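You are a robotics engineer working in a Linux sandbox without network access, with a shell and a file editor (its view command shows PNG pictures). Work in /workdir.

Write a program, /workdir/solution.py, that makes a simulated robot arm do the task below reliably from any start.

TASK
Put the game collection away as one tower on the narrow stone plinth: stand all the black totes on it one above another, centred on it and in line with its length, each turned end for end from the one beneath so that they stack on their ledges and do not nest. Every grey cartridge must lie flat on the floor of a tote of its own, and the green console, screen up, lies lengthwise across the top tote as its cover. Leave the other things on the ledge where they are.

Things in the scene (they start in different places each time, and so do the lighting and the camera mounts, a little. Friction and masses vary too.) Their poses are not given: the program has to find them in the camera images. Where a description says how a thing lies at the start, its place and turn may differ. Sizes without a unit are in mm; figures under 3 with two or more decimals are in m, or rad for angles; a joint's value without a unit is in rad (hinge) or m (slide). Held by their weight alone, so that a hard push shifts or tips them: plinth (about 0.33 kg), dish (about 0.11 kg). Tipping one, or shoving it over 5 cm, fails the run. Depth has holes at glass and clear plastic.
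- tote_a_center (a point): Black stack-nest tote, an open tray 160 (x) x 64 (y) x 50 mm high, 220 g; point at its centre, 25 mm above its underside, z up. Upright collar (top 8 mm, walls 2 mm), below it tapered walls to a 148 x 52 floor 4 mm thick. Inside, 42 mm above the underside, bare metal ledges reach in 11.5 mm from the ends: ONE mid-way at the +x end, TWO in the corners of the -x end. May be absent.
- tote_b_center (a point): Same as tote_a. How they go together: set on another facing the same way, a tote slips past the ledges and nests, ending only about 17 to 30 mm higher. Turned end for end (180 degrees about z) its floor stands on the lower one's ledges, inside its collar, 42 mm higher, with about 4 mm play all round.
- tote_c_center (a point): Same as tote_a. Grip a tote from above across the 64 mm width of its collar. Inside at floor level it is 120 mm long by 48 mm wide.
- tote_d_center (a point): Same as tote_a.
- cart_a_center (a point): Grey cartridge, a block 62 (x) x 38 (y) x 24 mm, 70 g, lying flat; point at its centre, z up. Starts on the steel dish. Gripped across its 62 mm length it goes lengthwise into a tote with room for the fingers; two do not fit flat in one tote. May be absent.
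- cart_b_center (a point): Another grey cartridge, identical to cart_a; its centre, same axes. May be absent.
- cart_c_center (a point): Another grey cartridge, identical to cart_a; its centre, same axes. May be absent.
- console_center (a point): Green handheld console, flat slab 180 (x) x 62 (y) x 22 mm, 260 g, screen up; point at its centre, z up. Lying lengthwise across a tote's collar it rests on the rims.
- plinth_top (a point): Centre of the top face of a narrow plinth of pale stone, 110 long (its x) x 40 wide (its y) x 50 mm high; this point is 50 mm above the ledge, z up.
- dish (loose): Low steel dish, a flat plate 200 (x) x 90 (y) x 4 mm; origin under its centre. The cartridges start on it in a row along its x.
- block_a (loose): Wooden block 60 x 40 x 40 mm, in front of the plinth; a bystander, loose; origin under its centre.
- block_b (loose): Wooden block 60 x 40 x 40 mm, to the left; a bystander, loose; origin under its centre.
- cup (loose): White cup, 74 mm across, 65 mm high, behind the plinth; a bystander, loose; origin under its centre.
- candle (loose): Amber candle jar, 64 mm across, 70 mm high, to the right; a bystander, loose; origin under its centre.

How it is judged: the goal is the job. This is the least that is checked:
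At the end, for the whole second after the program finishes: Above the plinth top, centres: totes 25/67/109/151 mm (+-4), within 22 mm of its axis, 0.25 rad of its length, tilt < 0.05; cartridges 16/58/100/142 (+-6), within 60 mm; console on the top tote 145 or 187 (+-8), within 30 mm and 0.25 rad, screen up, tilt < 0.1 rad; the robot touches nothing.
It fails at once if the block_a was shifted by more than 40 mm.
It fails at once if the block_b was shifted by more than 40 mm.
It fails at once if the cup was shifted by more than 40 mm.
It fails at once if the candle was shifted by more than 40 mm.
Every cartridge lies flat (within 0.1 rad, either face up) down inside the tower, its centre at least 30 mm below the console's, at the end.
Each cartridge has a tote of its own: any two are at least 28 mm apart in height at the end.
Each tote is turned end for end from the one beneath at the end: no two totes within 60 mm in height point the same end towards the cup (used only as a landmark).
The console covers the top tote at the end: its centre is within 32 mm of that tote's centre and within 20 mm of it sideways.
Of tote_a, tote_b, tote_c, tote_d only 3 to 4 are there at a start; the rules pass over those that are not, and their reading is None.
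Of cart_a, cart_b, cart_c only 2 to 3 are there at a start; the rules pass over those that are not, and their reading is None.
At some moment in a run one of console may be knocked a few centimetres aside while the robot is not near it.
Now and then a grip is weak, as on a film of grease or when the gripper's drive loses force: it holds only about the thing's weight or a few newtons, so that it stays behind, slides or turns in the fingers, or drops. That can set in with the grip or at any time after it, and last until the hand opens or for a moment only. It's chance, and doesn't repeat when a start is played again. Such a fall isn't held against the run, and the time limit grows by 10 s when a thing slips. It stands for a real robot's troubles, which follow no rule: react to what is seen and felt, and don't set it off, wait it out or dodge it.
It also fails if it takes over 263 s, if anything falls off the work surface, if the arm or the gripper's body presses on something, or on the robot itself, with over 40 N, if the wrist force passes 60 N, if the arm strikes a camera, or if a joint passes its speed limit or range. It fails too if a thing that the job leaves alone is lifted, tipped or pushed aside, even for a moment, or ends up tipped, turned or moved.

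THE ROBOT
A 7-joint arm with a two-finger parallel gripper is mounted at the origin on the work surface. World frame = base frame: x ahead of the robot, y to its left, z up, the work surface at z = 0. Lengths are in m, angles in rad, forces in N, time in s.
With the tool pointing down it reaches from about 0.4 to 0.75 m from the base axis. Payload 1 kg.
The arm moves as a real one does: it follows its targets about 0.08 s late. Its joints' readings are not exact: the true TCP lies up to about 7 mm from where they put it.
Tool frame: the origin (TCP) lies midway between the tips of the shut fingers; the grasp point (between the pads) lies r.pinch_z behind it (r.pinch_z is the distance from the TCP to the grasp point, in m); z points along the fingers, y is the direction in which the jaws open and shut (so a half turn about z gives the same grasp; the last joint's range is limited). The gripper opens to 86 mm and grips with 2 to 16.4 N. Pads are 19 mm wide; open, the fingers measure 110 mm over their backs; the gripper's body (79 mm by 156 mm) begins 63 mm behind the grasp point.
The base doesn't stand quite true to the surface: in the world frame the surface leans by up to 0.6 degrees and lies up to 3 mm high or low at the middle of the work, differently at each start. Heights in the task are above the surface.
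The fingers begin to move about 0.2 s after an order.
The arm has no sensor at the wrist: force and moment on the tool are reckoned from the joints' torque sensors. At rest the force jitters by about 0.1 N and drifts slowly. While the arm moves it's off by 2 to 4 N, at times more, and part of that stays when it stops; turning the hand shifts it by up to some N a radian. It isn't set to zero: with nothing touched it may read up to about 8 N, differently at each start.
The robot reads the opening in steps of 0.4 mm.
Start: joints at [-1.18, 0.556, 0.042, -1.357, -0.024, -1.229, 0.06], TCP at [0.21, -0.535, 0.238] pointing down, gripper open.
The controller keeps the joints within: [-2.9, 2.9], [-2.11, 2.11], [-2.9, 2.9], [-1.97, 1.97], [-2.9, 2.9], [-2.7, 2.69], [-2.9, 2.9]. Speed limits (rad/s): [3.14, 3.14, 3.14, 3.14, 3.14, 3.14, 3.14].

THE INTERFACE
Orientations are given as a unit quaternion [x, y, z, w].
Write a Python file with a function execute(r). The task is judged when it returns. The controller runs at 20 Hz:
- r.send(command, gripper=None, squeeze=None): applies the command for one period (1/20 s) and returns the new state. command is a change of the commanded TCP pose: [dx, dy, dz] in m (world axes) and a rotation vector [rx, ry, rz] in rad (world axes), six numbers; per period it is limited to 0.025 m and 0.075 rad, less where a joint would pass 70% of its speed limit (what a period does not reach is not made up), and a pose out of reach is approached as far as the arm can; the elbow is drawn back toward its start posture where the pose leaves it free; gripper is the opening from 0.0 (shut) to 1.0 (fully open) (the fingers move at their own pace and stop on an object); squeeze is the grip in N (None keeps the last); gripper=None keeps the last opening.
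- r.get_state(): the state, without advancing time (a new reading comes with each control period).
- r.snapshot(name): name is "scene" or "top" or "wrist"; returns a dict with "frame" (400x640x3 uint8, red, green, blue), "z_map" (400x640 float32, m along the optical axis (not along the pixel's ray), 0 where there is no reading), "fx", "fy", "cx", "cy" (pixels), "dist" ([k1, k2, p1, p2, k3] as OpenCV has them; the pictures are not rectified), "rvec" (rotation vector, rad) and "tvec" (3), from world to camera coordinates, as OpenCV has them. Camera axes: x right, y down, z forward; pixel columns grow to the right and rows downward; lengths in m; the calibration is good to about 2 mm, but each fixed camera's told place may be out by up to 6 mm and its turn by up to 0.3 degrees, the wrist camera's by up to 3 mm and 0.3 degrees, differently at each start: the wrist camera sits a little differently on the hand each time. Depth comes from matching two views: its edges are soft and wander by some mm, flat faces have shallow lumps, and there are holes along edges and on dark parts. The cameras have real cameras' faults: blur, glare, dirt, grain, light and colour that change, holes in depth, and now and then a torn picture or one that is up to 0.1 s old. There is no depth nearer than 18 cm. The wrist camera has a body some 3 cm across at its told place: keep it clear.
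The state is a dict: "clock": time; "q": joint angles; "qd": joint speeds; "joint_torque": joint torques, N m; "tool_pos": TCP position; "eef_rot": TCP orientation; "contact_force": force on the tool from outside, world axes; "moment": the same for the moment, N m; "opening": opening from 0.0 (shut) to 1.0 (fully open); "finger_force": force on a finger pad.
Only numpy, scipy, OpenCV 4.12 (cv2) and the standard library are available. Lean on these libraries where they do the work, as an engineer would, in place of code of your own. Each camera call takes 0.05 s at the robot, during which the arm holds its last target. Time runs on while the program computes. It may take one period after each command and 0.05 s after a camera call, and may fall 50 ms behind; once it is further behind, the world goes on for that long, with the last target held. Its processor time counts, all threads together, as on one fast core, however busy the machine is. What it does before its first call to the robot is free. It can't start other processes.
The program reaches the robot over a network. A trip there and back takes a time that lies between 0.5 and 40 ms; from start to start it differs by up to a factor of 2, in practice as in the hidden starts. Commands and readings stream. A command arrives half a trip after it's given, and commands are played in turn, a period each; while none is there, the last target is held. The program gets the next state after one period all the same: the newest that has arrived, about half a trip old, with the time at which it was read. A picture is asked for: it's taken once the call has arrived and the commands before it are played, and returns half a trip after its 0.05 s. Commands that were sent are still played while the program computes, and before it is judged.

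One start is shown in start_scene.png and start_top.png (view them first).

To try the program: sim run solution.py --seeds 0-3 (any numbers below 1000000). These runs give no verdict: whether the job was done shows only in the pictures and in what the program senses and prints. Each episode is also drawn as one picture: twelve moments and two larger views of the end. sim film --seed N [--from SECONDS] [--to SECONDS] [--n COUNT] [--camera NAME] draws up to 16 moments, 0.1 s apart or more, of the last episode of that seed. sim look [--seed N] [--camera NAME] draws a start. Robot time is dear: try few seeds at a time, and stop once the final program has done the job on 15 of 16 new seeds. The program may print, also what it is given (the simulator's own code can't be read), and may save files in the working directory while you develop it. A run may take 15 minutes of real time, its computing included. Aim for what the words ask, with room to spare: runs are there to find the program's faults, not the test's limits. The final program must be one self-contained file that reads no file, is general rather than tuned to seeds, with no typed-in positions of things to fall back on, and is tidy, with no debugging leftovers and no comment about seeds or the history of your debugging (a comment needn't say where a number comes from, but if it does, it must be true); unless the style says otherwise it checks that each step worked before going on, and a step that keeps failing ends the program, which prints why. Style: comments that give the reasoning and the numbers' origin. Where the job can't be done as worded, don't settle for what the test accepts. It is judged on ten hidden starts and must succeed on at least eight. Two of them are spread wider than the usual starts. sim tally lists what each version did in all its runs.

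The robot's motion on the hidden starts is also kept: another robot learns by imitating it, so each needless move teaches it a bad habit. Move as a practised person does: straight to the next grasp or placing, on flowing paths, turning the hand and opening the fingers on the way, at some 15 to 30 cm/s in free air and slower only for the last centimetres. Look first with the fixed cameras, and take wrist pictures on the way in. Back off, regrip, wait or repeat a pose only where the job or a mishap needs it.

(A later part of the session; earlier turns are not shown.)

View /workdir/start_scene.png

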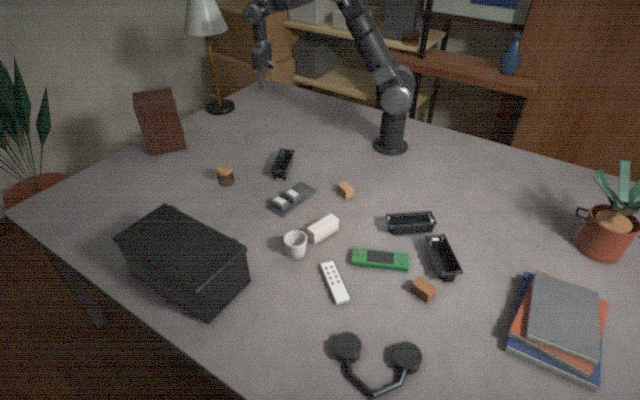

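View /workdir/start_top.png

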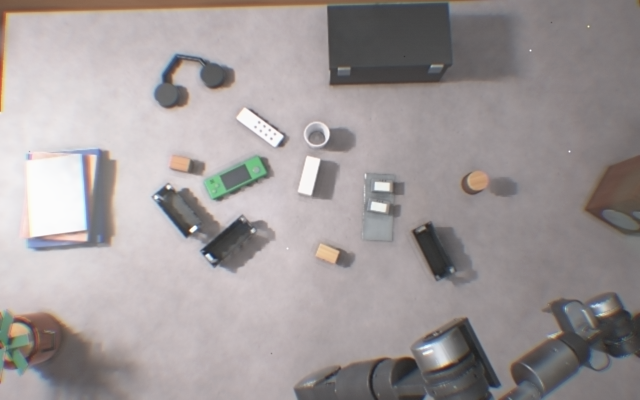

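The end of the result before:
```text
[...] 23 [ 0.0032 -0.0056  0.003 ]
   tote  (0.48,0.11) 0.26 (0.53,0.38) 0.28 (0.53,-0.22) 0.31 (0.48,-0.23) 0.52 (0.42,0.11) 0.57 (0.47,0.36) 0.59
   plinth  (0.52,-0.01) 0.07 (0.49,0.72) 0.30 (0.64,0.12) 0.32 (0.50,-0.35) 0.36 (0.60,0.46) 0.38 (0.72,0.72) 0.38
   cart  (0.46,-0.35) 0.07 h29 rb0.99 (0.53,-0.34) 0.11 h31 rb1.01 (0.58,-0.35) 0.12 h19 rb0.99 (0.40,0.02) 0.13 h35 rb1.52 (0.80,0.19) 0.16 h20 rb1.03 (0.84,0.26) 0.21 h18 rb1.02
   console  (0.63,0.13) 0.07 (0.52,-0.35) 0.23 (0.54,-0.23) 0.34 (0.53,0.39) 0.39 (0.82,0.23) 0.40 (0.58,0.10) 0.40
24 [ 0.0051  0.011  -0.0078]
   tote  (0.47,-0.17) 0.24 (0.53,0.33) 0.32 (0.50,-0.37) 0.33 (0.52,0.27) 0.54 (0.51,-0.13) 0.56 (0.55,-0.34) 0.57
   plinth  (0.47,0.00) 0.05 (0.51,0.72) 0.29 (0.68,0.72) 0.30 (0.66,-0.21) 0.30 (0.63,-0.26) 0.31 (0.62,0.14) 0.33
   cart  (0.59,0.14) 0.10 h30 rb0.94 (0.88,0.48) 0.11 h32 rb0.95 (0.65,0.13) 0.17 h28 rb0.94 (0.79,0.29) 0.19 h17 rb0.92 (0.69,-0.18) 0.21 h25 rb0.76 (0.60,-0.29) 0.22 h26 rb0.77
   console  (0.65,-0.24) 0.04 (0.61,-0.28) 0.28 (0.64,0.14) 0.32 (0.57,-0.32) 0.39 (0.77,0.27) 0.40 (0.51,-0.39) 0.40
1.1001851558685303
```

```bash
cd /workdir; cat > dev/probe2.py <<'E'
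import sys; sys.path.insert(0,'/workdir/dev')
import pickle
exec(open('/workdir/dev/co.py').read().split("if __name__")[0])
def down(y): return Rot.from_euler('z',y)*Rot.from_euler('x',np.pi)
def execute(r):
    log=[];pics=[]
    top=[r.snapshot('top') for _ in range(4)]
    v=View(top); H,c=heights(v); G=np.dstack([GX,GY,GX*c[0]+GY*c[1]+c[2]+.035]); Hm=np.clip(v.sample(H,G),-.01,.08)
    T=match(Hm,'tote');P=match(Hm,'plinth')[0];C=match(Hm,'console')[0];K=match(Hm,'cart')[0]
    s=r.get_state(); M=Rot.from_quat(s['eef_rot']).as_matrix()
    cur=np.r_[s['tool_pos'],np.arctan2(M[1,0],M[0,0])]
    def snd(d,**k):
        s=r.send(d,**k); log.append((cur.copy(),s)); return s
    def go(p,T=None):
        a=cur.copy(); p=np.array(p,float); T=T or max(.6,np.linalg.norm(p[:3]-a[:3])/.16,abs(p[3]-a[3])/.7); n=int(T*20)
        for i in range(1,n+1):
            u=i/n; q=a+(p-a)*(10*u**3-15*u**4+6*u**5); d=q-cur; cur[:]=q
            snd([*d[:3],0,0,d[3]])
    def wait(n,**k):
        for _ in range(n): snd([0]*6,**k)
    def pic(n,k=1):
        wait(4); pics.append((n,[r.snapshot('wrist') for _ in range(k)],r.get_state())); s=r.get_state()
        print(n,(s['tool_pos']-cur[:3]).round(4),(Rot.from_quat(s['eef_rot'])*down(cur[3]).inv()).as_rotvec().round(4),s['q'].round(2),s['contact_force'].round(1),round(s['opening'],3),round(s['finger_force'],1))
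    def yaw(o,off=0):
        az=np.arctan2(o[1],o[0]); return az+(o[2]+off-az+np.pi/2)%np.pi-np.pi/2
    t=sorted([x for x in T if x[3]<.42],key=lambda x:x[1])[0]
    y=yaw(t); go([t[0],t[1],.17,y]); pic('tote17',2); go([t[0],t[1],.11,y]); pic('tote11',2)
    e=r.get_state()['tool_pos']-cur[:3]
    go([t[0],t[1],.032-e[2],y],1.2); pic('open'); wait(20,gripper=0,squeeze=14); pic('shut'); go([t[0],t[1],.15,y]); pic('held',2)
    go([P[0],P[1],.16,yaw(P)]); pic('heldP'); go([t[0],t[1],.15,y]);go([t[0],t[1],.04,y]); go([t[0],t[1],.028-e[2],y],1.5); wait(15,gripper=1); go([t[0],t[1],.13,y]); 
    y2=yaw(t,np.pi/2); go([t[0],t[1],.13,y2]); pic('tote90')
    go([P[0],P[1],.12,yaw(P)]); pic('plinth',2)
    go([K[0],K[1],.10,yaw(K,np.pi/2)]); pic('cart',2)
    go([C[0],C[1],.11,yaw(C)]); pic('console',2)
    az=np.arctan2(C[1],C[0]); go([C[0],C[1],.11,az+2.6]); pic('c26')
    go([C[0],C[1],.11,az+3.3],2); pic('c33')
    pickle.dump(dict(log=log,pics=pics,top=top,c=c),open('/workdir/data/w.pkl','wb'))
E
sim run dev/probe2.py --seeds 13; mv data/w.pkl data/w13.pkl; python3 - <<'E'
import sys; sys.path.insert(0,'dev')
from v import *
o=pickle.load(open('data/w13.pkl','rb'))
ims=[np.hstack([p[1][0]['frame'][...,::-1],hm(p[1][0])]) for p in o['pics']]
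cv2.imwrite('data/v.png',np.vstack([ims[i] for i in (0,1,3,5)]))
cv2.imwrite('data/v1.png',np.vstack([ims[i] for i in (6,7,8,9)]))
E
```

View /workdir/data/v.png

View /workdir/data/v1.png

```text
seed 13: ran (38.27 s, 0.92 s of it while the program computed)
  peaks (forces smoothed over 0.04 s; joint_speed as a share of its limit): {'wrist_N': 14.65, 'joint_speed': 0.39}
  printed:
    tote17 [ 0.0004 -0.0042  0.0089] [-0.0004 -0.0001 -0.0006] [-0.82  0.75  0.09 -1.17 -0.07 -1.22  0.57] [0.  3.7 3.2] 1.002 0.0
    tote11 [ 0.0012 -0.0041  0.0082] [ 0.0007 -0.0005 -0.0001] [-0.82  0.81  0.08 -1.24 -0.07 -1.09  0.58] [-0.   3.3  1.9] 1.002 0.0
    open [ 0.0006 -0.0044  0.0088] [-0.0005 -0.0003 -0.0005] [-0.82  0.92  0.07 -1.29 -0.07 -0.93  0.58] [-0.7  3.4  2.5] 1.002 0.0
    shut [ 0.0004 -0.0043  0.0087] [-0.0003  0.0002 -0.0002] [-0.82  0.92  0.07 -1.3  -0.07 -0.93  0.58] [-1.3  4.5  3. ] 0.747 14.0
    held [-0.0008 -0.0036  0.0067] [ 0.0018  0.0043 -0.0009] [-0.82  0.77  0.09 -1.2  -0.07 -1.18  0.58] [ 0.4  3.6 -0.3] 0.747 14.0
    heldP [ 0.0005 -0.0042  0.0087] [-0.0004 -0.     -0.0001] [-0.05  0.68  0.23 -1.34 -0.16 -1.14  0.37] [ 0.7  1.3 -0.6] 0.747 14.0
    tote90 [-0.0007 -0.0031  0.0096] [0.0004 0.0017 0.0004] [-0.94  0.75  0.3  -1.29 -0.23 -1.13 -0.88] [ 2.6 -0.9  1.8] 1.002 0.0
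    plinth [ 0.0005 -0.0045  0.0087] [-0.0004 -0.     -0.0011] [ 0.04  0.75  0.07 -1.34 -0.06 -1.06  0.29] [-0.6 -0.7  1. ] 1.002 0.0
    cart [ 0.0008 -0.0045  0.0088] [-0.0004 -0.0005 -0.0012] [ 0.45  0.93  0.17 -1.01 -0.14 -1.21  0.61] [0.9 0.4 1.3] 1.002 0.0
    console [ 0.0012 -0.0042  0.0079] [ 0.0002  0.0001 -0.0005] [-0.25  0.92  0.04 -1.02 -0.04 -1.2   0.67] [0.6 1.9 0.2] 1.002 0.0
    c26 [ 0.0006 -0.004   0.0093] [-0.0007 -0.0006 -0.0001] [-0.42  0.86  0.4  -1.14 -0.33 -1.2  -2.37] [4.3 3.6 2. ] 1.002 0.0
    c33 [ 0.0008 -0.0042  0.0086] [-0.0001 -0.0004 -0.0012] [-0.62  0.86  0.78 -1.25 -0.59 -1.25 -2.89] [3.9 4.5 1. ] 1.002 0.0
seed 13 drawn, picture: /workdir/pics/film_17_13.png
1 run
```

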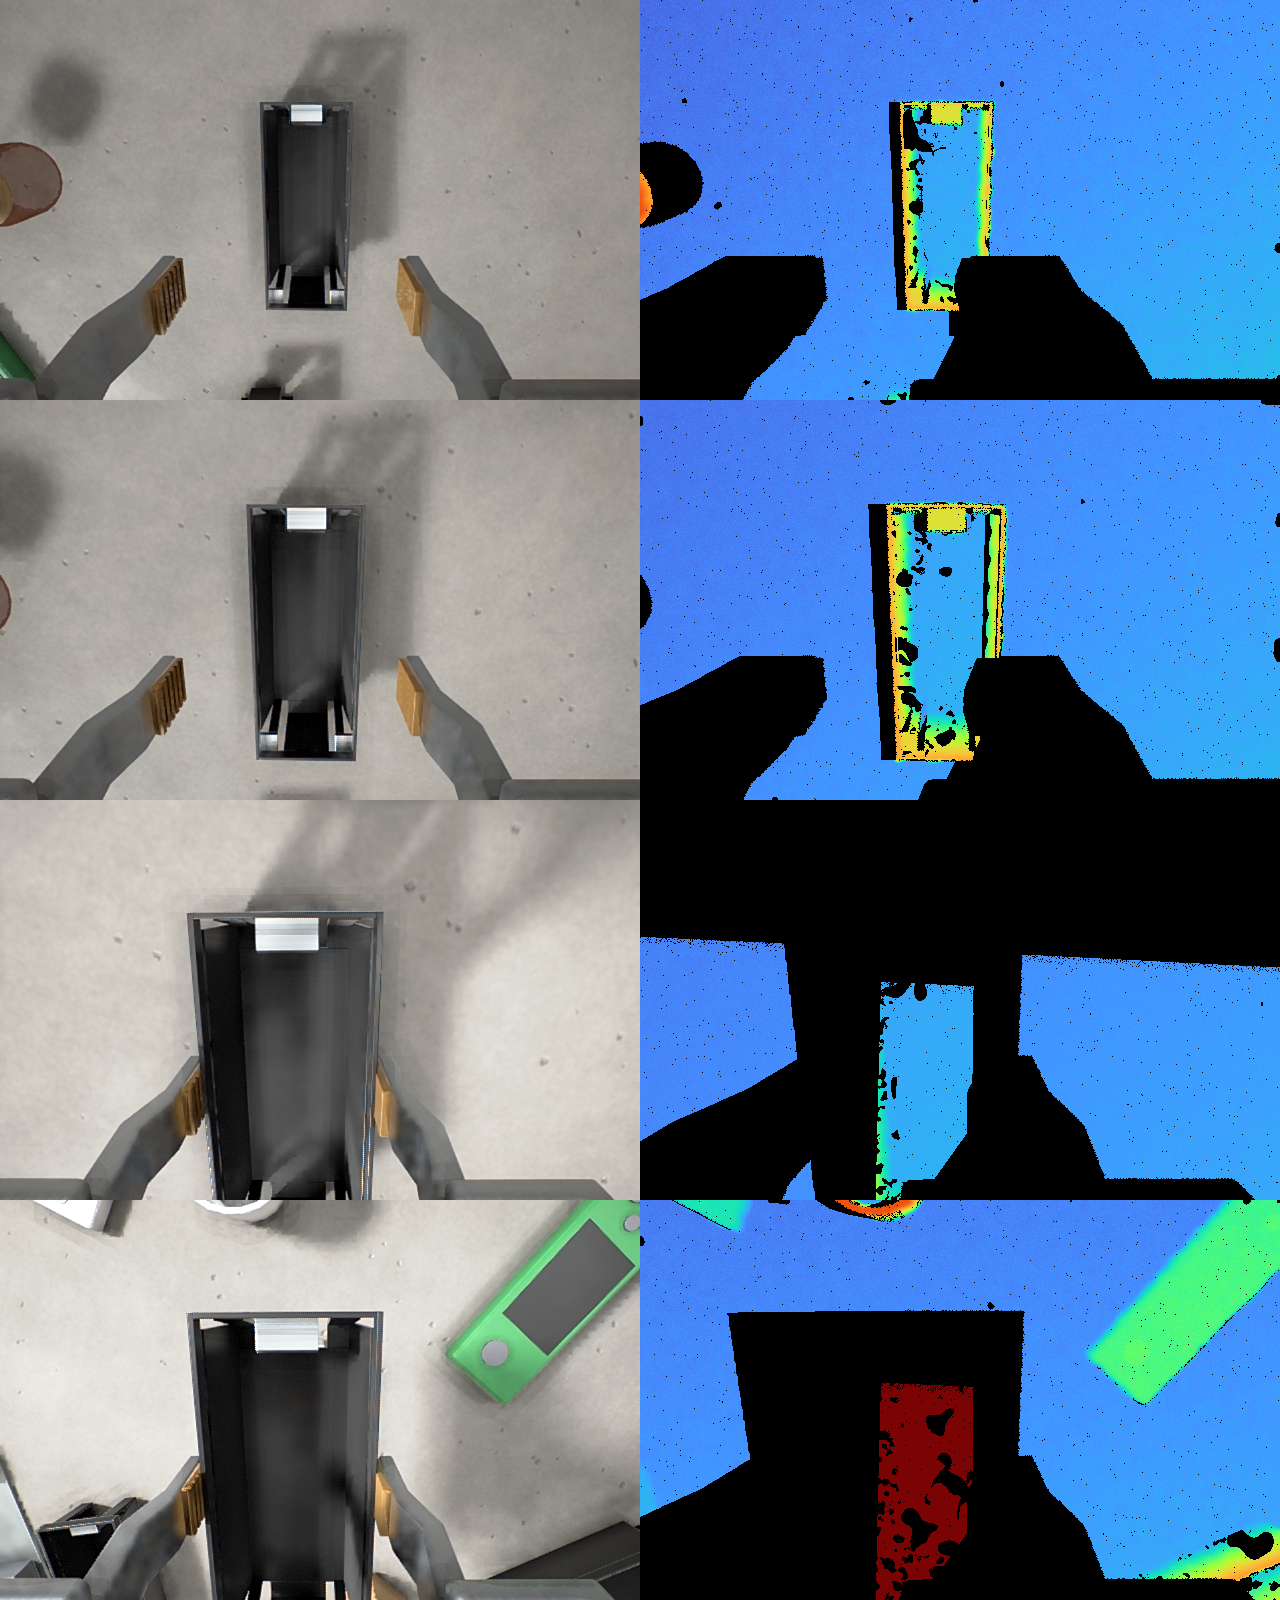

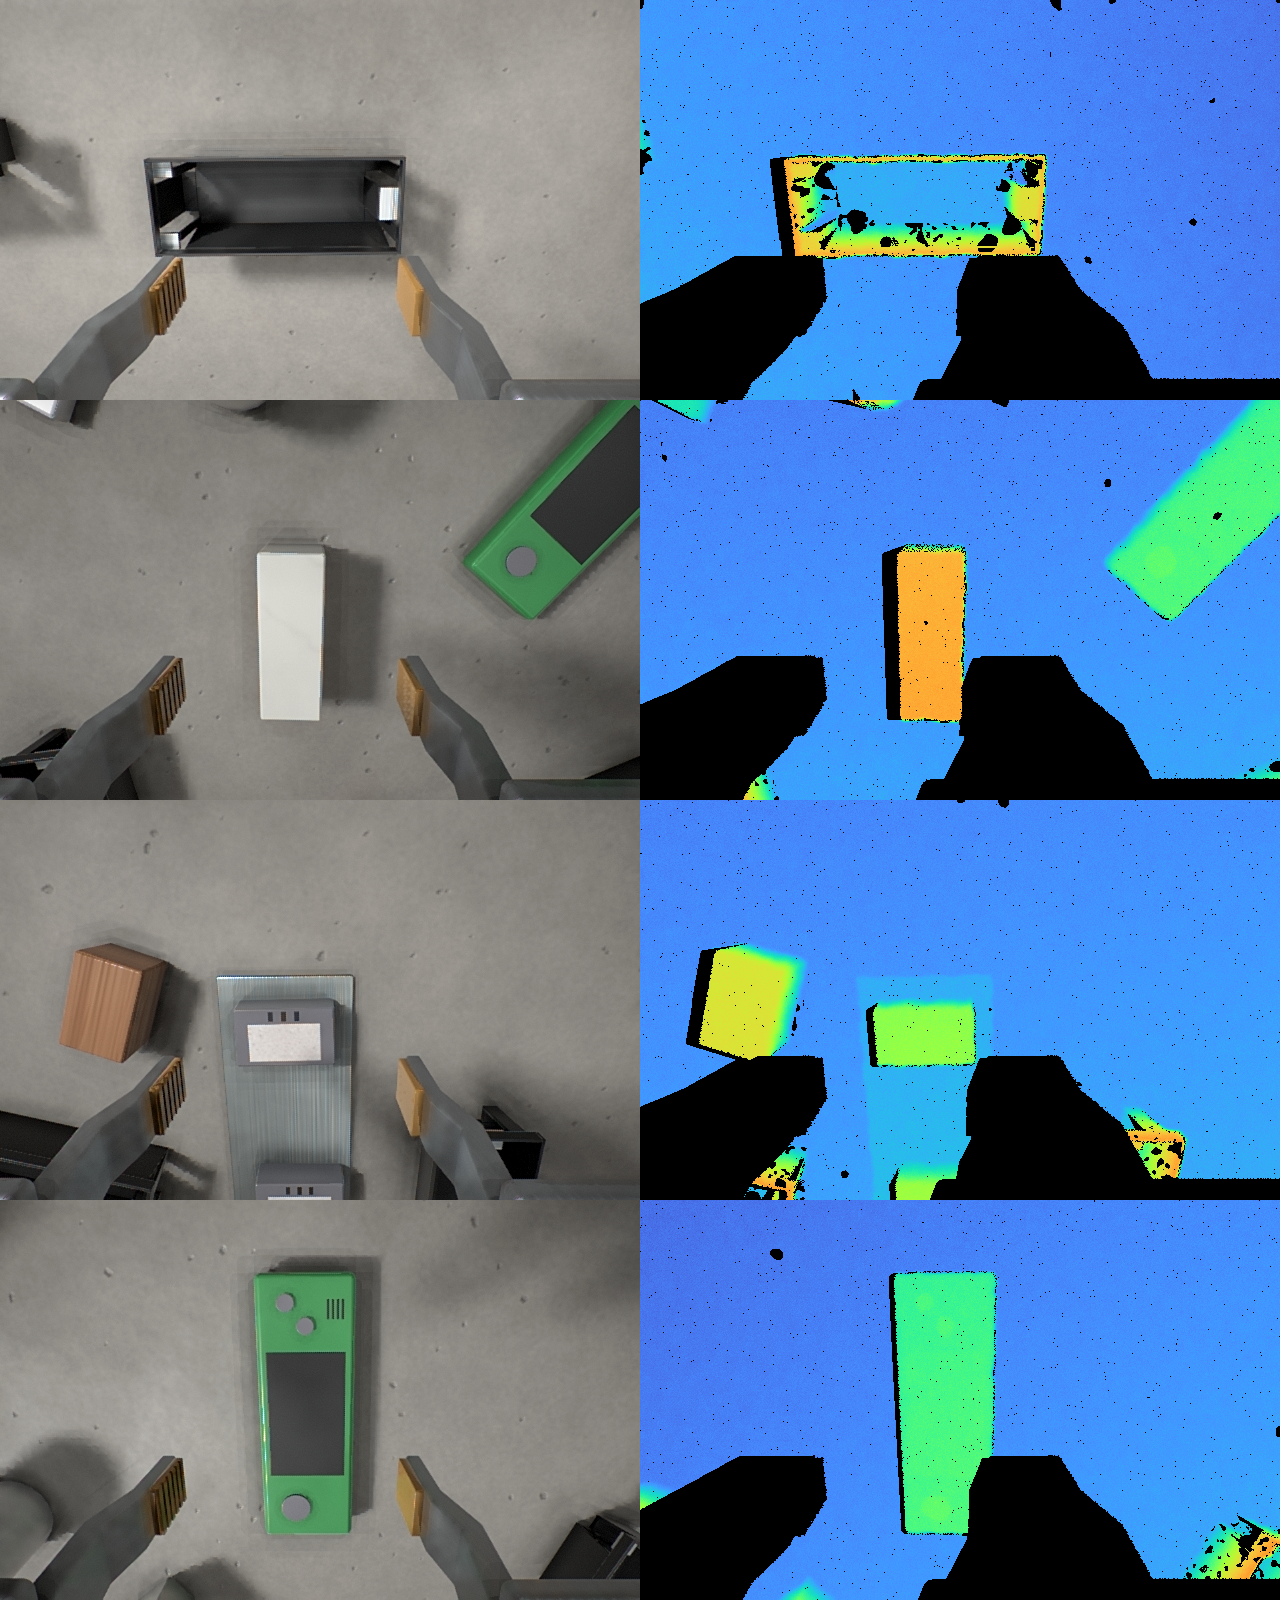

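```bash
cd /workdir; cat > dev/plot.py <<'E'
import numpy as np,cv2
def plot(t,series,fn,W=1600,h=200):
    out=[]
    for name,Y in series:
        Y=np.array(Y,float).reshape(len(t),-1); im=np.full((h,W,3),255,np.uint8); lo,hi=Y.min(),Y.max()+1e-9
        X=(np.array(t)-t[0])/(t[-1]-t[0])*(W-1)
        for s in range(int(t[0])+1,int(t[-1])+1):
            x=int((s-t[0])/(t[-1]-t[0])*W); cv2.line(im,(x,0),(x,h),(230,230,230)); 
            if t[-1]-t[0]<45 or s%5==0: cv2.putText(im,str(s),(x,h-3),0,.35,(0,0,0))
        for k in range(Y.shape[1]): cv2.polylines(im,[np.c_[X,(hi-Y[:,k])/(hi-lo)*(h-20)+10].astype(np.int32)],False,[(0,0,255),(0,160,0),(255,0,0),(0,0,0)][k%4])
        cv2.putText(im,f'{name} {lo:.4g}..{hi:.4g}',(5,14),0,.5,(0,0,0)); im[-1]=0; out.append(im)
    cv2.imwrite(fn,np.vstack(out))
E
python3 - <<'E'
import sys; sys.path.insert(0,'dev')
from v import *; from plot import *
o=pickle.load(open('data/w13.pkl','rb')); L=o['log']
t=np.array([s['clock'] for c,s in L]); C=np.array([c for c,s in L]); P=np.array([s['tool_pos'] for c,s in L])
best=min((np.std(P-np.array([np.interp(t-d,t,C[:,k]) for k in range(3)]).T,0).sum(),d) for d in np.arange(0,.2,.01)); print(best)
E=P-np.array([np.interp(t-best[1],t,C[:,k]) for k in range(3)]).T
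plot(t,[('P',P),('E',E),('F',[s['contact_force'] for c,s in L]),('M',[s['moment'] for c,s in L]),('op',[s['opening'] for c,s in L]),('ff',[s['finger_force'] for c,s in L])],'data/v.png',h=230)
print(t[:5],P[:12],C[0], np.unique(np.diff(t).round(2),return_counts=True))
i=[k for k,(c,s) in enumerate(L) if s['opening']<.99][0]
print([(round(s['opening'],3),round(s['finger_force'],1)) for c,s in L[i-6:i+12]])
E
```

View /workdir/data/v.png

View /workdir/pics/film_17_13.png

```text
(np.float64(0.005018559623690028), np.float64(0.07))
[1.225 1.275 1.325 1.375 1.425] [[ 0.20950667 -0.53110862  0.22983809]
 [ 0.20953286 -0.5310122   0.22965559]
 [ 0.20951471 -0.53101297  0.22967092]
 [ 0.20950062 -0.53111644  0.22982296]
 [ 0.21009804 -0.5307729   0.22978668]
 [ 0.21267187 -0.53012545  0.22972705]
 [ 0.21756983 -0.52981768  0.23024547]
 [ 0.22354692 -0.52915853  0.2310696 ]
 [ 0.23057362 -0.52807681  0.23174692]
 [ 0.23867629 -0.52630236  0.23179961]
 [ 0.24812293 -0.52411656  0.230224  ]
 [ 0.25839281 -0.52112761  0.22735993]] [ 0.20955737 -0.53108917  0.22979965 -1.19644994] (array([0.05, 0.11, 0.12, 0.17, 0.18]), array([681,   2,   3,   1,   5]))
[(1.002, 0.0), (1.002, 0.0), (1.002, 0.0), (1.002, 0.0), (1.002, 0.0), (1.002, 0.0), (0.964, 0.0), (0.885, 0.0), (0.785, 0.2), (0.747, 14.0), (0.747, 14.0), (0.747, 14.0), (0.747, 14.0), (0.747, 14.0), (0.747, 14.0), (0.747, 14.0), (0.747, 14.0), (0.747, 14.0)]
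```

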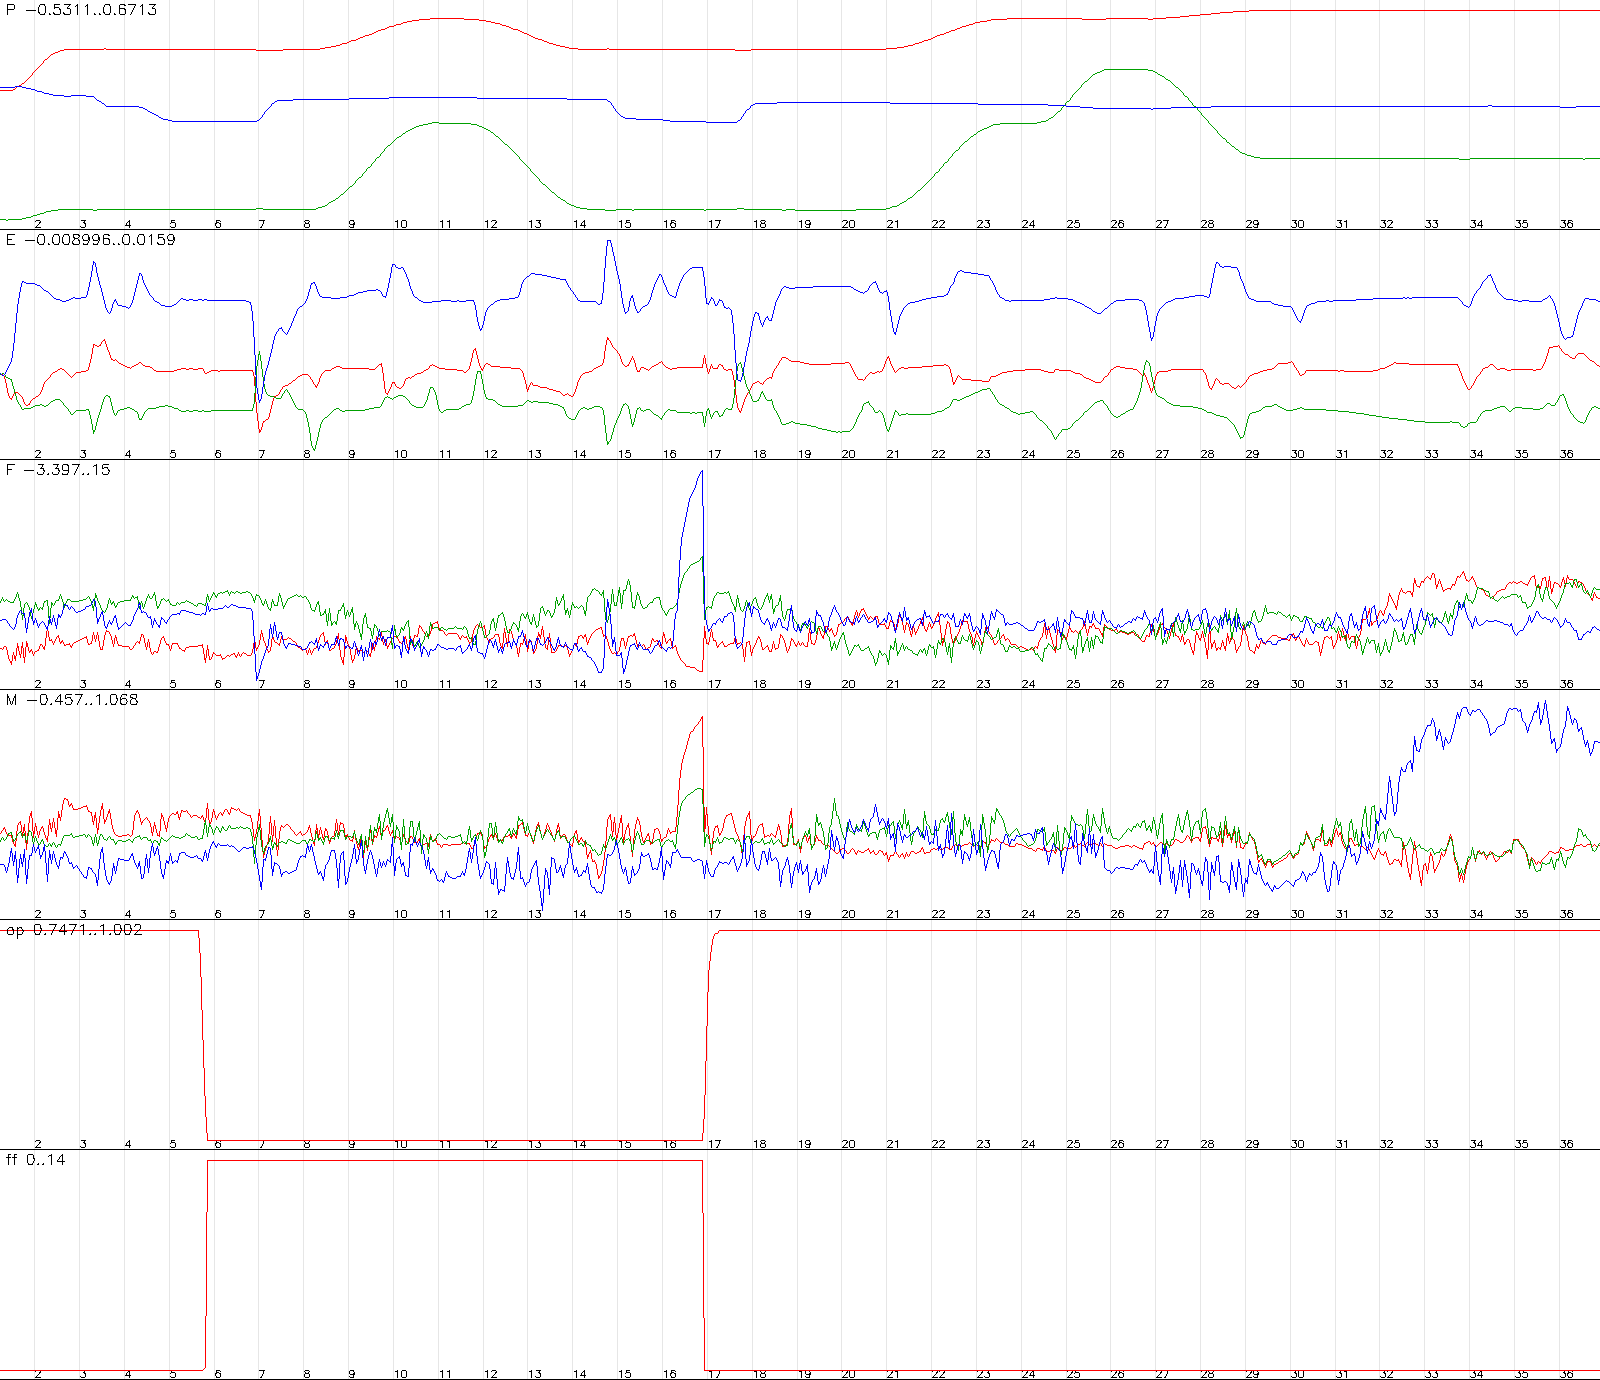

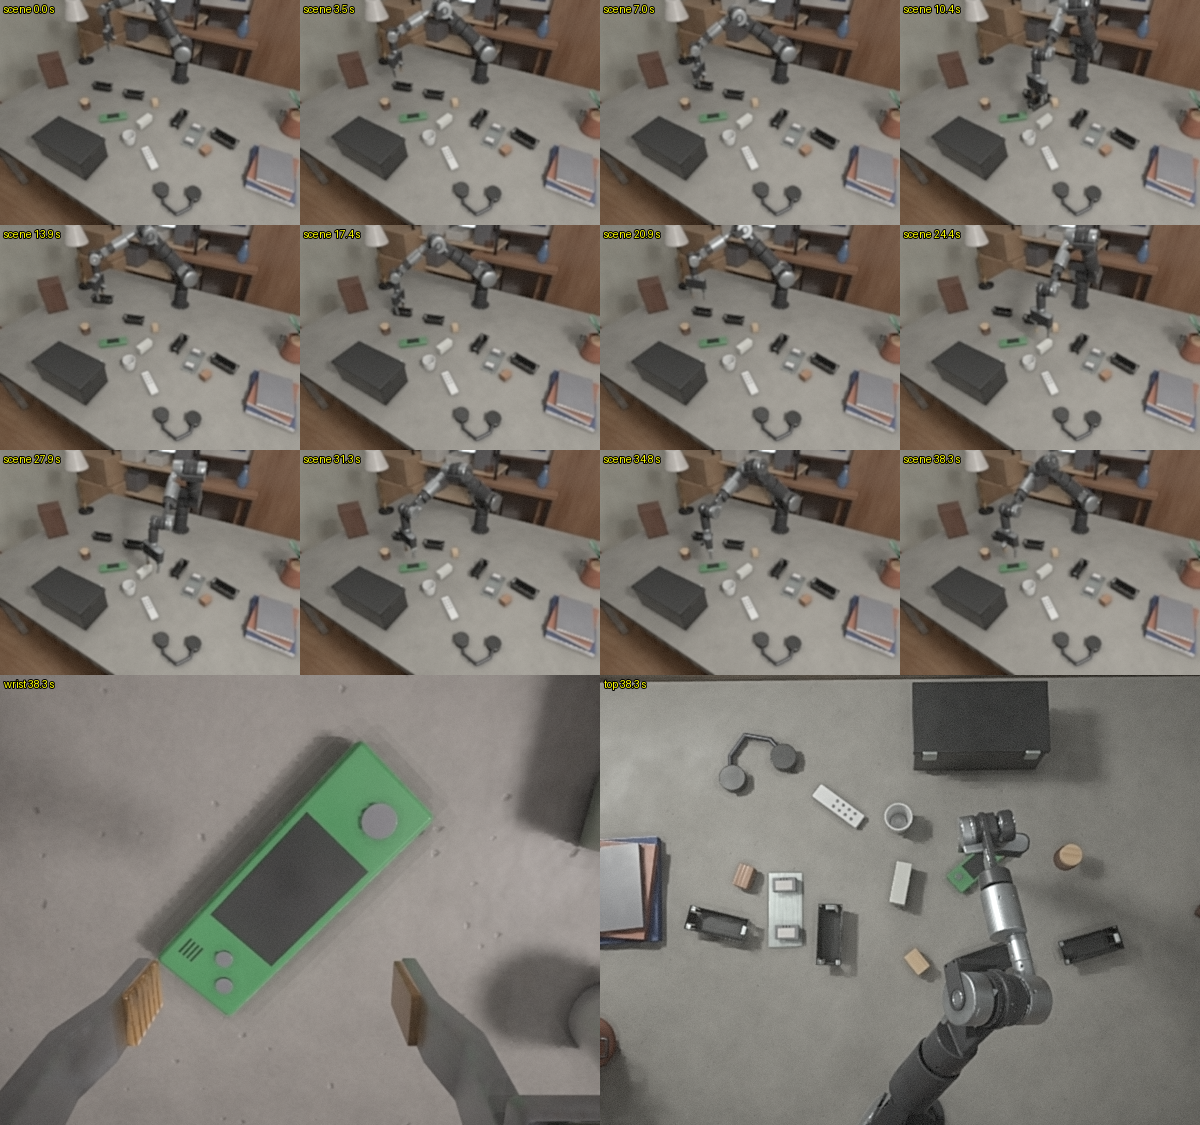

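```bash
cd /workdir; mkdir -p src; cat > src/a_base.py <<'E'
"""Stack the totes on the plinth, a cartridge to a tote, with the console as cover.

Plan of work
  1. The fixed cameras find everything to within about a centimetre.
  2. The cartridges go into totes that still stand on the table: a bump does no
     harm there, and nothing has to be carried across the tower later.
  3. The totes go onto the plinth, alternately turned, and then the console.

The totes have 4 mm of play, less than the errors of the arm and of the camera
mounts. So the tote in the hand and the tote on the tower are both measured by
the wrist camera, with the hand facing the same way; the errors then cancel.

A pose is [x, y, z, yaw, pitch, roll]. A thing's pose is that of the centre of
its top face (a tote's rim). The hand's pose is that of the TCP with z pointing
back along the fingers, so pitch = roll = 0 means pointing straight down.
"""
import itertools
from collections import deque, namedtuple
from dataclasses import dataclass
from functools import lru_cache

import cv2
import numpy as np
from scipy.optimize import least_squares
from scipy.spatial.transform import Rotation

# Length, width and height, from the task sheet.
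SIZE = {"tote": (0.160, 0.064, 0.050), "cartridge": (0.062, 0.038, 0.024),
        "console": (0.180, 0.062, 0.022), "plinth": (0.110, 0.040, 0.050)}
TOTE_FLOOR = 0.004      # thickness of a tote's floor
TOTE_STEP = 0.042       # height that a tote standing on the ledges adds
COLLAR = 0.008          # the ledges lie this far below the rim
TOTE_TAPER = 0.006      # the underside is this much smaller all round than the collar

# The robot, from the task sheet.
DT = 0.05
LAG = 0.08
MAX_OPENING = 0.086
START_TCP = (0.21, -0.535, 0.238)
BODY_ABOVE_TCP = 0.0745  # 63 mm behind the grasp point, which is 11.5 mm behind the TCP


class Mishap(Exception):
    """A step went wrong in a way that a fresh look and another try can mend."""


class GiveUp(Exception):
    """The job cannot go on."""


# ---------------------------------------------------------------- geometry

def wrap(angle, period=2 * np.pi):
    return (angle + period / 2) % period - period / 2


def pose(x=0.0, y=0.0, z=0.0, yaw=0.0, pitch=0.0, roll=0.0):
    return np.array([x, y, z, yaw, pitch, roll], float)


def turn_of(p):
    return Rotation.from_euler("ZYX", p[..., 3:])


def matrix(p):
    """4x4 transform of a pose (or of each pose in an array)."""
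    m = np.zeros(p.shape[:-1] + (4, 4))
    m[..., :3, :3], m[..., :3, 3], m[..., 3, 3] = turn_of(p).as_matrix(), p[..., :3], 1
    return m


def pose_of(m):
    return np.r_[m[:3, 3], Rotation.from_matrix(m[:3, :3]).as_euler("ZYX")]


def compose(a, b):
    """Pose b, given in a's frame, in the frame that a is given in."""
    p = pose_of(matrix(a) @ matrix(b))
    p[3] = a[3] + b[3] + wrap(p[3] - a[3] - b[3])
    return p


def inverse(p):
    return pose_of(np.linalg.inv(matrix(p)))


def apply(m, points):
    """Transform an (n, 3) array of points by one matrix, or by each of many."""
    return points @ np.swapaxes(m[..., :3, :3], -1, -2) + m[..., None, :3, 3]


def patch(x0, x1, y0, y1, z=0.0, step=0.012):
    """Points covering a level rectangle, its border included."""
    xs = np.linspace(x0, x1, int(np.ceil((x1 - x0) / step)) + 1)
    ys = np.linspace(y0, y1, int(np.ceil((y1 - y0) / step)) + 1)
    return np.array([(x, y, z) for x in xs for y in ys])


def outside_by(p, kind, xy):
    """How far points lie outside the footprint of a thing at pose p (< 0: inside)."""
    c, s = np.cos(p[3]), np.sin(p[3])
    dx, dy = xy[..., 0] - p[0], xy[..., 1] - p[1]
    u = np.abs(dx * c + dy * s) - SIZE[kind][0] / 2
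    v = np.abs(dy * c - dx * s) - SIZE[kind][1] / 2
    return np.hypot(np.maximum(u, 0), np.maximum(v, 0)) + np.minimum(np.maximum(u, v), 0)


def apart(a, b):
    return float(np.hypot(a[0] - b[0], a[1] - b[1]))


def fit_plane(points, start, bands):
    """Plane z = ax + by + c, refitted to the points within ever narrower bands."""
    rows, plane = np.c_[points[:, :2], np.ones(len(points))], np.array(start, float)
    for band in bands:
        near = np.abs(rows @ plane - points[:, 2]) < band
        if near.sum() < 12:
            return None
        plane = np.linalg.lstsq(rows[near], points[near, 2], rcond=None)[0]
    return plane


def level(plane, xy):
    return plane[0] * xy[..., 0] + plane[1] * xy[..., 1] + plane[2]


E
cat > src/b_view.py <<'E'
# ---------------------------------------------------------------- pictures

@lru_cache(maxsize=None)
def lens(fx, fy, cx, cy, dist):
    """Camera matrix, undistortion maps and the ray of each undistorted pixel."""
    k = np.array([[fx, 0, cx], [0, fy, cy], [0, 0, 1.0]])
    maps = cv2.initUndistortRectifyMap(k, np.array(dist), None, k, (640, 400), cv2.CV_32FC1)
    u, v = np.meshgrid(np.arange(640), np.arange(400))
    rays = np.dstack([(u - cx) / fx, (v - cy) / fy, np.ones(u.shape)]).astype(np.float32)
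    return k, maps, rays


def sample(image, uv):
    """Image values at pixel positions given as an (n, m, 2) array."""
    return cv2.remap(image, uv.astype(np.float32), None, cv2.INTER_LINEAR,
                     borderMode=cv2.BORDER_REPLICATE)


class View:
    """Undistorted colour and depth, averaged over shots from one standpoint."""

    def __init__(self, shots):
        shot = shots[-1]
        self.k, maps, self.rays = lens(shot["fx"], shot["fy"], shot["cx"], shot["cy"],
                                       tuple(np.ravel(shot["dist"])))
        to_camera = np.eye(4)
        to_camera[:3, :3] = Rotation.from_rotvec(np.ravel(shot["rvec"])).as_matrix()
        to_camera[:3, 3] = np.ravel(shot["tvec"])
        self.camera = np.linalg.inv(to_camera)
        rgb = sum(s["frame"].astype(np.float32) for s in shots) / len(shots)
        readings = sum((s["z_map"] > 0).astype(np.float32) for s in shots)
        depth = sum(s["z_map"] for s in shots) / np.maximum(readings, 1)
        self.rgb = cv2.remap(rgb, *maps, cv2.INTER_LINEAR, borderMode=cv2.BORDER_REPLICATE)
        self.grey = cv2.cvtColor(self.rgb, cv2.COLOR_RGB2GRAY)
        self.depth = cv2.remap(depth, *maps, cv2.INTER_NEAREST)
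        self.hidden = np.zeros(self.depth.shape, np.uint8)   # pixels covered by the robot

    def project(self, points):
        c = (points - self.camera[:3, 3]) @ (self.camera[:3, :3] @ self.k.T)
        return c[..., :2] / c[..., 2:]

    def cloud(self, step=1):
        """3-D point of every step-th pixel, and whether it has a reading."""
        depth = self.depth[::step, ::step]
        points = cv2.transform(self.rays[::step, ::step] * depth[..., None], self.camera[:3])
        return points, depth > 0

    def look_up(self, image, points):
        return sample(image, self.project(points)[None])[0]

    def hide(self, points):
        hull = cv2.convexHull(np.clip(self.project(points), -2000, 2000).astype(np.int32))
        cv2.fillConvexPoly(self.hidden, hull, 1)

    def greenness(self):
        """About 0 on grey things and 0.3 on the console, whatever the exposure."""
        r, g, b = cv2.split(self.rgb)
        return (g - np.maximum(r, b)) / (g + 15)

    def table(self):
        """Plane of the table, which fills most of any wrist picture."""
        points, ok = self.cloud(8)
        points = points[ok & (np.abs(points[..., 2]) < 0.035)].astype(float)
        if len(points) < 100:
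            return None
        return fit_plane(points, (0, 0, np.percentile(points[:, 2], 35)), (0.01, 0.004, 0.002))


Fit = namedtuple("Fit", "pose support")


class Outline:
    """Fits the silhouette of a tote or of the console to the edges in a picture.

    Colour edges are sharp where depth edges wander, and they are there at less
    than the 18 cm that depth needs.
    """

    def __init__(self, view, kind):
        self.view = view
        length, width, height = SIZE[kind]
        a, b = length / 2, width / 2
        if kind == "tote":
            # The root evens out lit and shaded stretches of the table.
            image = np.sqrt(view.grey / (np.median(view.grey[::8, ::8]) + 1))
            self.rings = [(a, b, 0), (a, b, -COLLAR), (a - TOTE_TAPER, b - TOTE_TAPER, -height)]
        else:
            image = -view.greenness()
            self.rings = [(a, b, 0), (a, b, -height)]
        # Either way the image now rises on leaving the thing.
        self.sharp, self.soft = (self.gradient(image, sigma) for sigma in (0.8, 2.0))

    def gradient(self, image, sigma):
        """Gradient, scaled so that a step of height 1 gives about 1."""
        image = cv2.GaussianBlur(image, (0, 0), sigma)
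        scale = 2.5 * np.hypot(sigma, 0.8) / 8
        grad = cv2.merge([cv2.Sobel(image, -1, 1, 0, scale=scale),
                          cv2.Sobel(image, -1, 0, 1, scale=scale)])
        grad[self.view.hidden > 0] = 0
        return grad

    def points(self, p, per_side):
        """Visible silhouette points, their outward normals in the picture, their sides."""
        m = matrix(p)
        eye = np.linalg.solve(m, self.view.camera[:, 3])
        points, outward = [], []
        for axis, sign in ((0, 1), (0, -1), (1, 1), (1, -1)):
            # Of the edges one above another on this side, the one that looks outermost.
            ring = max(self.rings, key=lambda r: (r[axis] - sign * eye[axis]) / (eye[2] - r[2]))
            side = np.full((per_side, 3), float(ring[2]))
            side[:, axis] = sign * ring[axis]
            side[:, 1 - axis] = np.linspace(-0.92, 0.92, per_side) * ring[1 - axis]
            ends = self.view.project(apply(m, np.array([side[0], side[-1], (0, 0, ring[2])])))
            normal = (ends[1] - ends[0])[::-1] * (1, -1)
            normal *= np.sign(normal @ (ends[0] - ends[2])) / np.linalg.norm(normal)
            points.append(side)
            outward.append(np.tile(normal, (per_side, 1)))
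        points, outward = np.vstack(points), np.vstack(outward)
        uv = self.view.project(apply(m, points))
        seen = (np.abs(uv - (320, 200)) < (315, 195)).all(1)
        seen &= sample(self.view.hidden, uv[None])[0] == 0
        return points[seen], outward[seen], np.repeat(np.arange(4), per_side)[seen]

    def search(self, p, **spans):
        """Best pose on a grid of offsets, given per axis in the thing's own frame."""
        names = ("x", "y", "z", "yaw", "pitch", "roll")
        grid = np.stack(np.meshgrid(*(spans.get(n, [0.0]) for n in names)), -1).reshape(-1, 6)
        points, outward, _ = self.points(p, 10)
        if not len(points):
            return p
        uv = self.view.project(apply(matrix(p) @ matrix(grid), points))
        rise = np.einsum("gnk,nk->gn", sample(self.soft, uv), outward)
        # Clipped, so that a few bright glints cannot outvote a whole faint edge.
        return compose(p, grid[np.clip(rise, -0.1, 0.3).sum(1).argmax()])

    def refine(self, p, sigma):
        """Pull the outline onto the edges; sigma says how far each pose value may stray.

        The support is the share of points that lie on an edge, on the third best side:
        three sides fix the pose.
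        """
        start, sigma = p.copy(), np.array(sigma)
        for reach in (5.0, 2.5):
            points, outward, sides = self.points(p, 20)
            if len(points) < 20:
                return Fit(p, 0.0)
            steps = np.arange(-reach, reach + 0.1, 0.25)
            uv = self.view.project(apply(matrix(p), points))
            rise = np.einsum("nsk,nk->ns", sample(
                self.sharp, uv[:, None] + steps[:, None] * outward[:, None]), outward)
            peak = (rise * (1 - 0.3 * (steps / reach) ** 2)).argmax(1)
            found = rise[np.arange(len(uv)), peak] > 0.04
            edge = uv + steps[peak, None] * outward

            def misses(q):
                return ((self.view.project(apply(matrix(q), points)) - edge) * outward).sum(1)

            def residuals(d):
                miss = misses(start + d * sigma)[found]
                # Cauchy loss on the pixels only: stray edges fade out, the prior does not.
                return np.r_[np.sign(miss) * np.sqrt(np.log1p((miss / 0.7) ** 2)), d]

            p = start + sigma * least_squares(residuals, (p - start) / sigma, method="lm",
                                              ftol=1e-3, max_nfev=60).x
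        on_edge = found & (np.abs(misses(p)) < 1.2)
        shares = [on_edge[sides == k].sum() / max((sides == k).sum(), 8) for k in range(4)]
        return Fit(p, float(sorted(shares)[1]))


def ledge_cue(view, p):
    """Positive if the single middle ledge is at the +x end of a tote at pose p.

    The bare metal is brighter than the black plastic, so an end is either bright
    in the middle or bright in its corners.
    """
    def brightness(end, y0, y1):
        points = patch(0.070, 0.076, y0, y1, -COLLAR, 0.002) * (end, 1, 1)
        return np.sqrt(view.look_up(view.grey, apply(matrix(p), points))).mean()

    middle, corners = (np.array([np.mean([brightness(end, *span) for span in spans])
                                 for end in (1, -1)])
                       for spans in ([(-0.008, 0.008)], [(-0.026, -0.018), (0.018, 0.026)]))
    contrast = (middle - corners) / np.sqrt(np.median(view.grey[::8, ::8]) + 1)
    return float(contrast[0] - contrast[1])


Face = namedtuple("Face", "pose length width")


def flat_face(view, xy, z_range):
    """The flat face that a wrist picture's depth shows at xy: its pose and size."""
    points, ok = view.cloud(2)
    off = np.hypot(points[..., 0] - xy[0], points[..., 1] - xy[1])
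    ok &= (points[..., 2] > z_range[0]) & (points[..., 2] < z_range[1]) & (off < 0.16)
    if (ok & (off < 0.035)).sum() < 60:
        return None
    # Start a little inside the nearest raised patch: its border is rounded off.
    closed = cv2.morphologyEx(ok.astype(np.uint8), cv2.MORPH_CLOSE, np.ones((3, 3)))
    core = ok & (cv2.erode(closed, np.ones((9, 9))) > 0)
    if not core.any():
        return None
    centre = points[core][off[core].argmin()]
    face = ok & (np.linalg.norm(points - centre, axis=2) < 0.009)
    seed = face.copy()
    plane = (0, 0, centre[2])
    for first_band in (0.01, 0.002, 0.002):
        plane = fit_plane(points[face].astype(float), plane, (first_band, 0.0015))
        if plane is None:
            return None
        flat = ok & (np.abs(level(plane, points) - points[..., 2]) < 0.002)
        mask = cv2.morphologyEx(flat.astype(np.uint8), cv2.MORPH_CLOSE, np.ones((3, 3)))
        labels = cv2.connectedComponents(cv2.morphologyEx(mask, cv2.MORPH_OPEN, np.ones((5, 5))))[1]
        votes = np.bincount(labels[seed], minlength=2)[1:]
        if not votes.any():
            return None
        face = flat & (labels == votes.argmax() + 1)
    normal = np.array([-plane[0], -plane[1], 1.0])
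    lean = Rotation.align_vectors([normal / np.linalg.norm(normal)], [[0, 0, 1]])[0]
    local = lean.inv().apply(points[face])
    (u, v), (length, width), degrees = cv2.minAreaRect((local[:, :2] * 1000).astype(np.float32))
    if length < width:
        length, width, degrees = width, length, degrees + 90
    turn = lean * Rotation.from_euler("z", degrees, degrees=True)
    centre = lean.apply([u / 1000, v / 1000, local[:, 2].mean()])
    return Face(np.r_[centre, turn.as_euler("ZYX")], length / 1000, width / 1000)


E
cat > dev/t1.py <<'E'
exec(open('src/a_base.py').read()+open('src/b_view.py').read())
import pickle,time
np.set_printoptions(precision=4,suppress=True,linewidth=160)
o=pickle.load(open('data/w13.pkl','rb')); ims=[]
for n,shots,s in o['pics']:
  hand=np.r_[s['tool_pos'],(Rotation.from_quat(s['eef_rot'])*Rotation.from_euler('x',np.pi)).as_euler('ZYX')]
  for sh in shots:
    t=time.process_time(); v=View([sh]); pl=v.table(); g=level(pl,hand) if pl is not None else 0
    if n in('tote17','tote11','open','shut','held','heldP','tote90'):
        p=pose(hand[0],hand[1],g+.05,hand[3]+(np.pi/2 if n=='tote90' else 0))
        if n[:4]=='held': p[2]=hand[2]+.018
        if n in('open','shut'): p[2]=hand[2]+.018
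        v.hidden[372:]=1
        O=Outline(v,'tote'); q=O.search(p,x=np.arange(-.012,.0121,.0015),y=np.arange(-.012,.0121,.0015),yaw=np.arange(-.12,.121,.03))
        f=O.refine(q,[.01,.01,.01,.1,.02,.002])
        print(n,pl,round(g,4),f.pose,'rel',compose(inverse(hand),f.pose),f.support,round(ledge_cue(v,f.pose),2),round(time.process_time()-t,3))
    elif n in('plinth','cart','console'):
        f=flat_face(v,hand,(g+.012,g+.07)); print(n,pl,round(g,4),f,round(time.process_time()-t,3))
        if n=='console': print(Outline(v,'console').refine(f.pose,[.01,.01,.01,.1,.02,.002]))
E
python3 dev/t1.py
```

```text
tote17 [-0.0164  0.0105  0.0103] -0.002 [ 0.4345 -0.4597  0.045  -1.3178  0.0212  0.    ] rel [-0.0146 -0.0064 -0.1339 -0.0083  0.0216 -0.    ] 0.8 1.59 0.045
tote17 [-0.0162  0.0103  0.01  ] -0.002 [ 0.4345 -0.4596  0.0451 -1.3173  0.0216  0.    ] rel [-0.0147 -0.0064 -0.1339 -0.0077  0.022  -0.    ] 0.8 1.6 0.029
tote11 [-0.0165  0.0105  0.0105] -0.0018 [ 0.4348 -0.4597  0.0444 -1.3193  0.0282  0.0001] rel [-0.0147 -0.0068 -0.0738 -0.0103  0.0276 -0.0005] 0.8 1.6 0.026
tote11 [-0.0164  0.0104  0.0104] -0.0018 [ 0.4348 -0.4597  0.0444 -1.3194  0.0288  0.0001] rel [-0.0146 -0.0068 -0.0738 -0.0104  0.0282 -0.0005] 0.8 1.6 0.026
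open [-0.0168  0.0145  0.0129] -0.0014 [ 0.4355 -0.4597  0.0463 -1.3066 -0.0326 -0.0001] rel [-0.0146 -0.0056  0.0136  0.0029 -0.032  -0.0003] 0.6153846153846154 0.75 0.021
shut [-0.0166  0.0108  0.011 ] -0.0015 [ 0.4414 -0.4669  0.0481 -1.3019 -0.0082 -0.    ] rel [-0.006  -0.0015  0.0155  0.0073 -0.0079  0.0003] 0.0 -0.03 0.022
held [-0.0165  0.0101  0.0102] -0.0019 [ 0.4404 -0.4656  0.1708 -1.3038  0.0013 -0.    ] rel [-0.0065 -0.0012  0.0141  0.0061 -0.0016  0.0036] 0.05 0.23 0.022
held [-0.0165  0.0101  0.0102] -0.0019 [ 0.4405 -0.4657  0.1717 -1.3059  0.0043 -0.    ] rel [-0.0065 -0.0011  0.0149  0.004   0.0015  0.0036] 0.05 0.24 0.021
heldP [-0.0174 -0.0004  0.0093] -0.0016 [ 0.6144  0.0235  0.1844 -0.1711  0.0026 -0.    ] rel [-0.006  -0.0013  0.0157  0.0035  0.0027  0.0004] 0.0 0.32 0.02
tote90 [-0.0116  0.0109  0.0086] -0.0017 [ 0.4419 -0.46    0.048   1.8435 -0.0378  0.0016] rel [ 0.0017  0.011  -0.0917  1.5813 -0.037   0.0001] 0.7 -1.49 0.022
plinth [-0.0177  0.0003  0.0095] -0.0015 Face(pose=array([ 0.6039,  0.0303,  0.049 ,  2.9559, -0.016 ,  0.0055]), length=0.10945946502685547, width=0.03912361907958985) 0.014
plinth [-0.0174  0.0003  0.0094] -0.0014 Face(pose=array([ 0.6045,  0.03  ,  0.049 ,  2.9516, -0.0155,  0.0044]), length=0.10825981140136719, width=0.0389589958190918) 0.014
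cart [-0.0173 -0.0052  0.0118] -0.0007 Face(pose=array([0.6069, 0.339 , 0.0276, 1.5722, 0.0037, 0.0322]), length=0.060306770324707035, width=0.035749088287353514) 0.013
cart [-0.0168 -0.0053  0.0115] -0.0007 Face(pose=array([0.6071, 0.3391, 0.0276, 1.5716, 0.0053, 0.0379]), length=0.060319782257080075, width=0.035858535766601564) 0.013
console [-0.0193  0.0041  0.0111] -0.0025 Face(pose=array([ 0.6614, -0.1789,  0.02  ,  2.2754, -0.017 ,  0.0135]), length=0.17545901489257812, width=0.05970274353027344) 0.014
Fit(pose=array([ 0.6608, -0.1788,  0.0176,  2.279 , -0.0178,  0.0134]), support=1.0)
console [-0.0194  0.004   0.0112] -0.0025 Face(pose=array([ 0.6617, -0.1792,  0.02  ,  2.2778, -0.0178,  0.015 ]), length=0.17625614929199218, width=0.05993915557861328) 0.014
Fit(pose=array([ 0.6608, -0.1788,  0.0176,  2.2795, -0.0188,  0.0149]), support=1.0)
```

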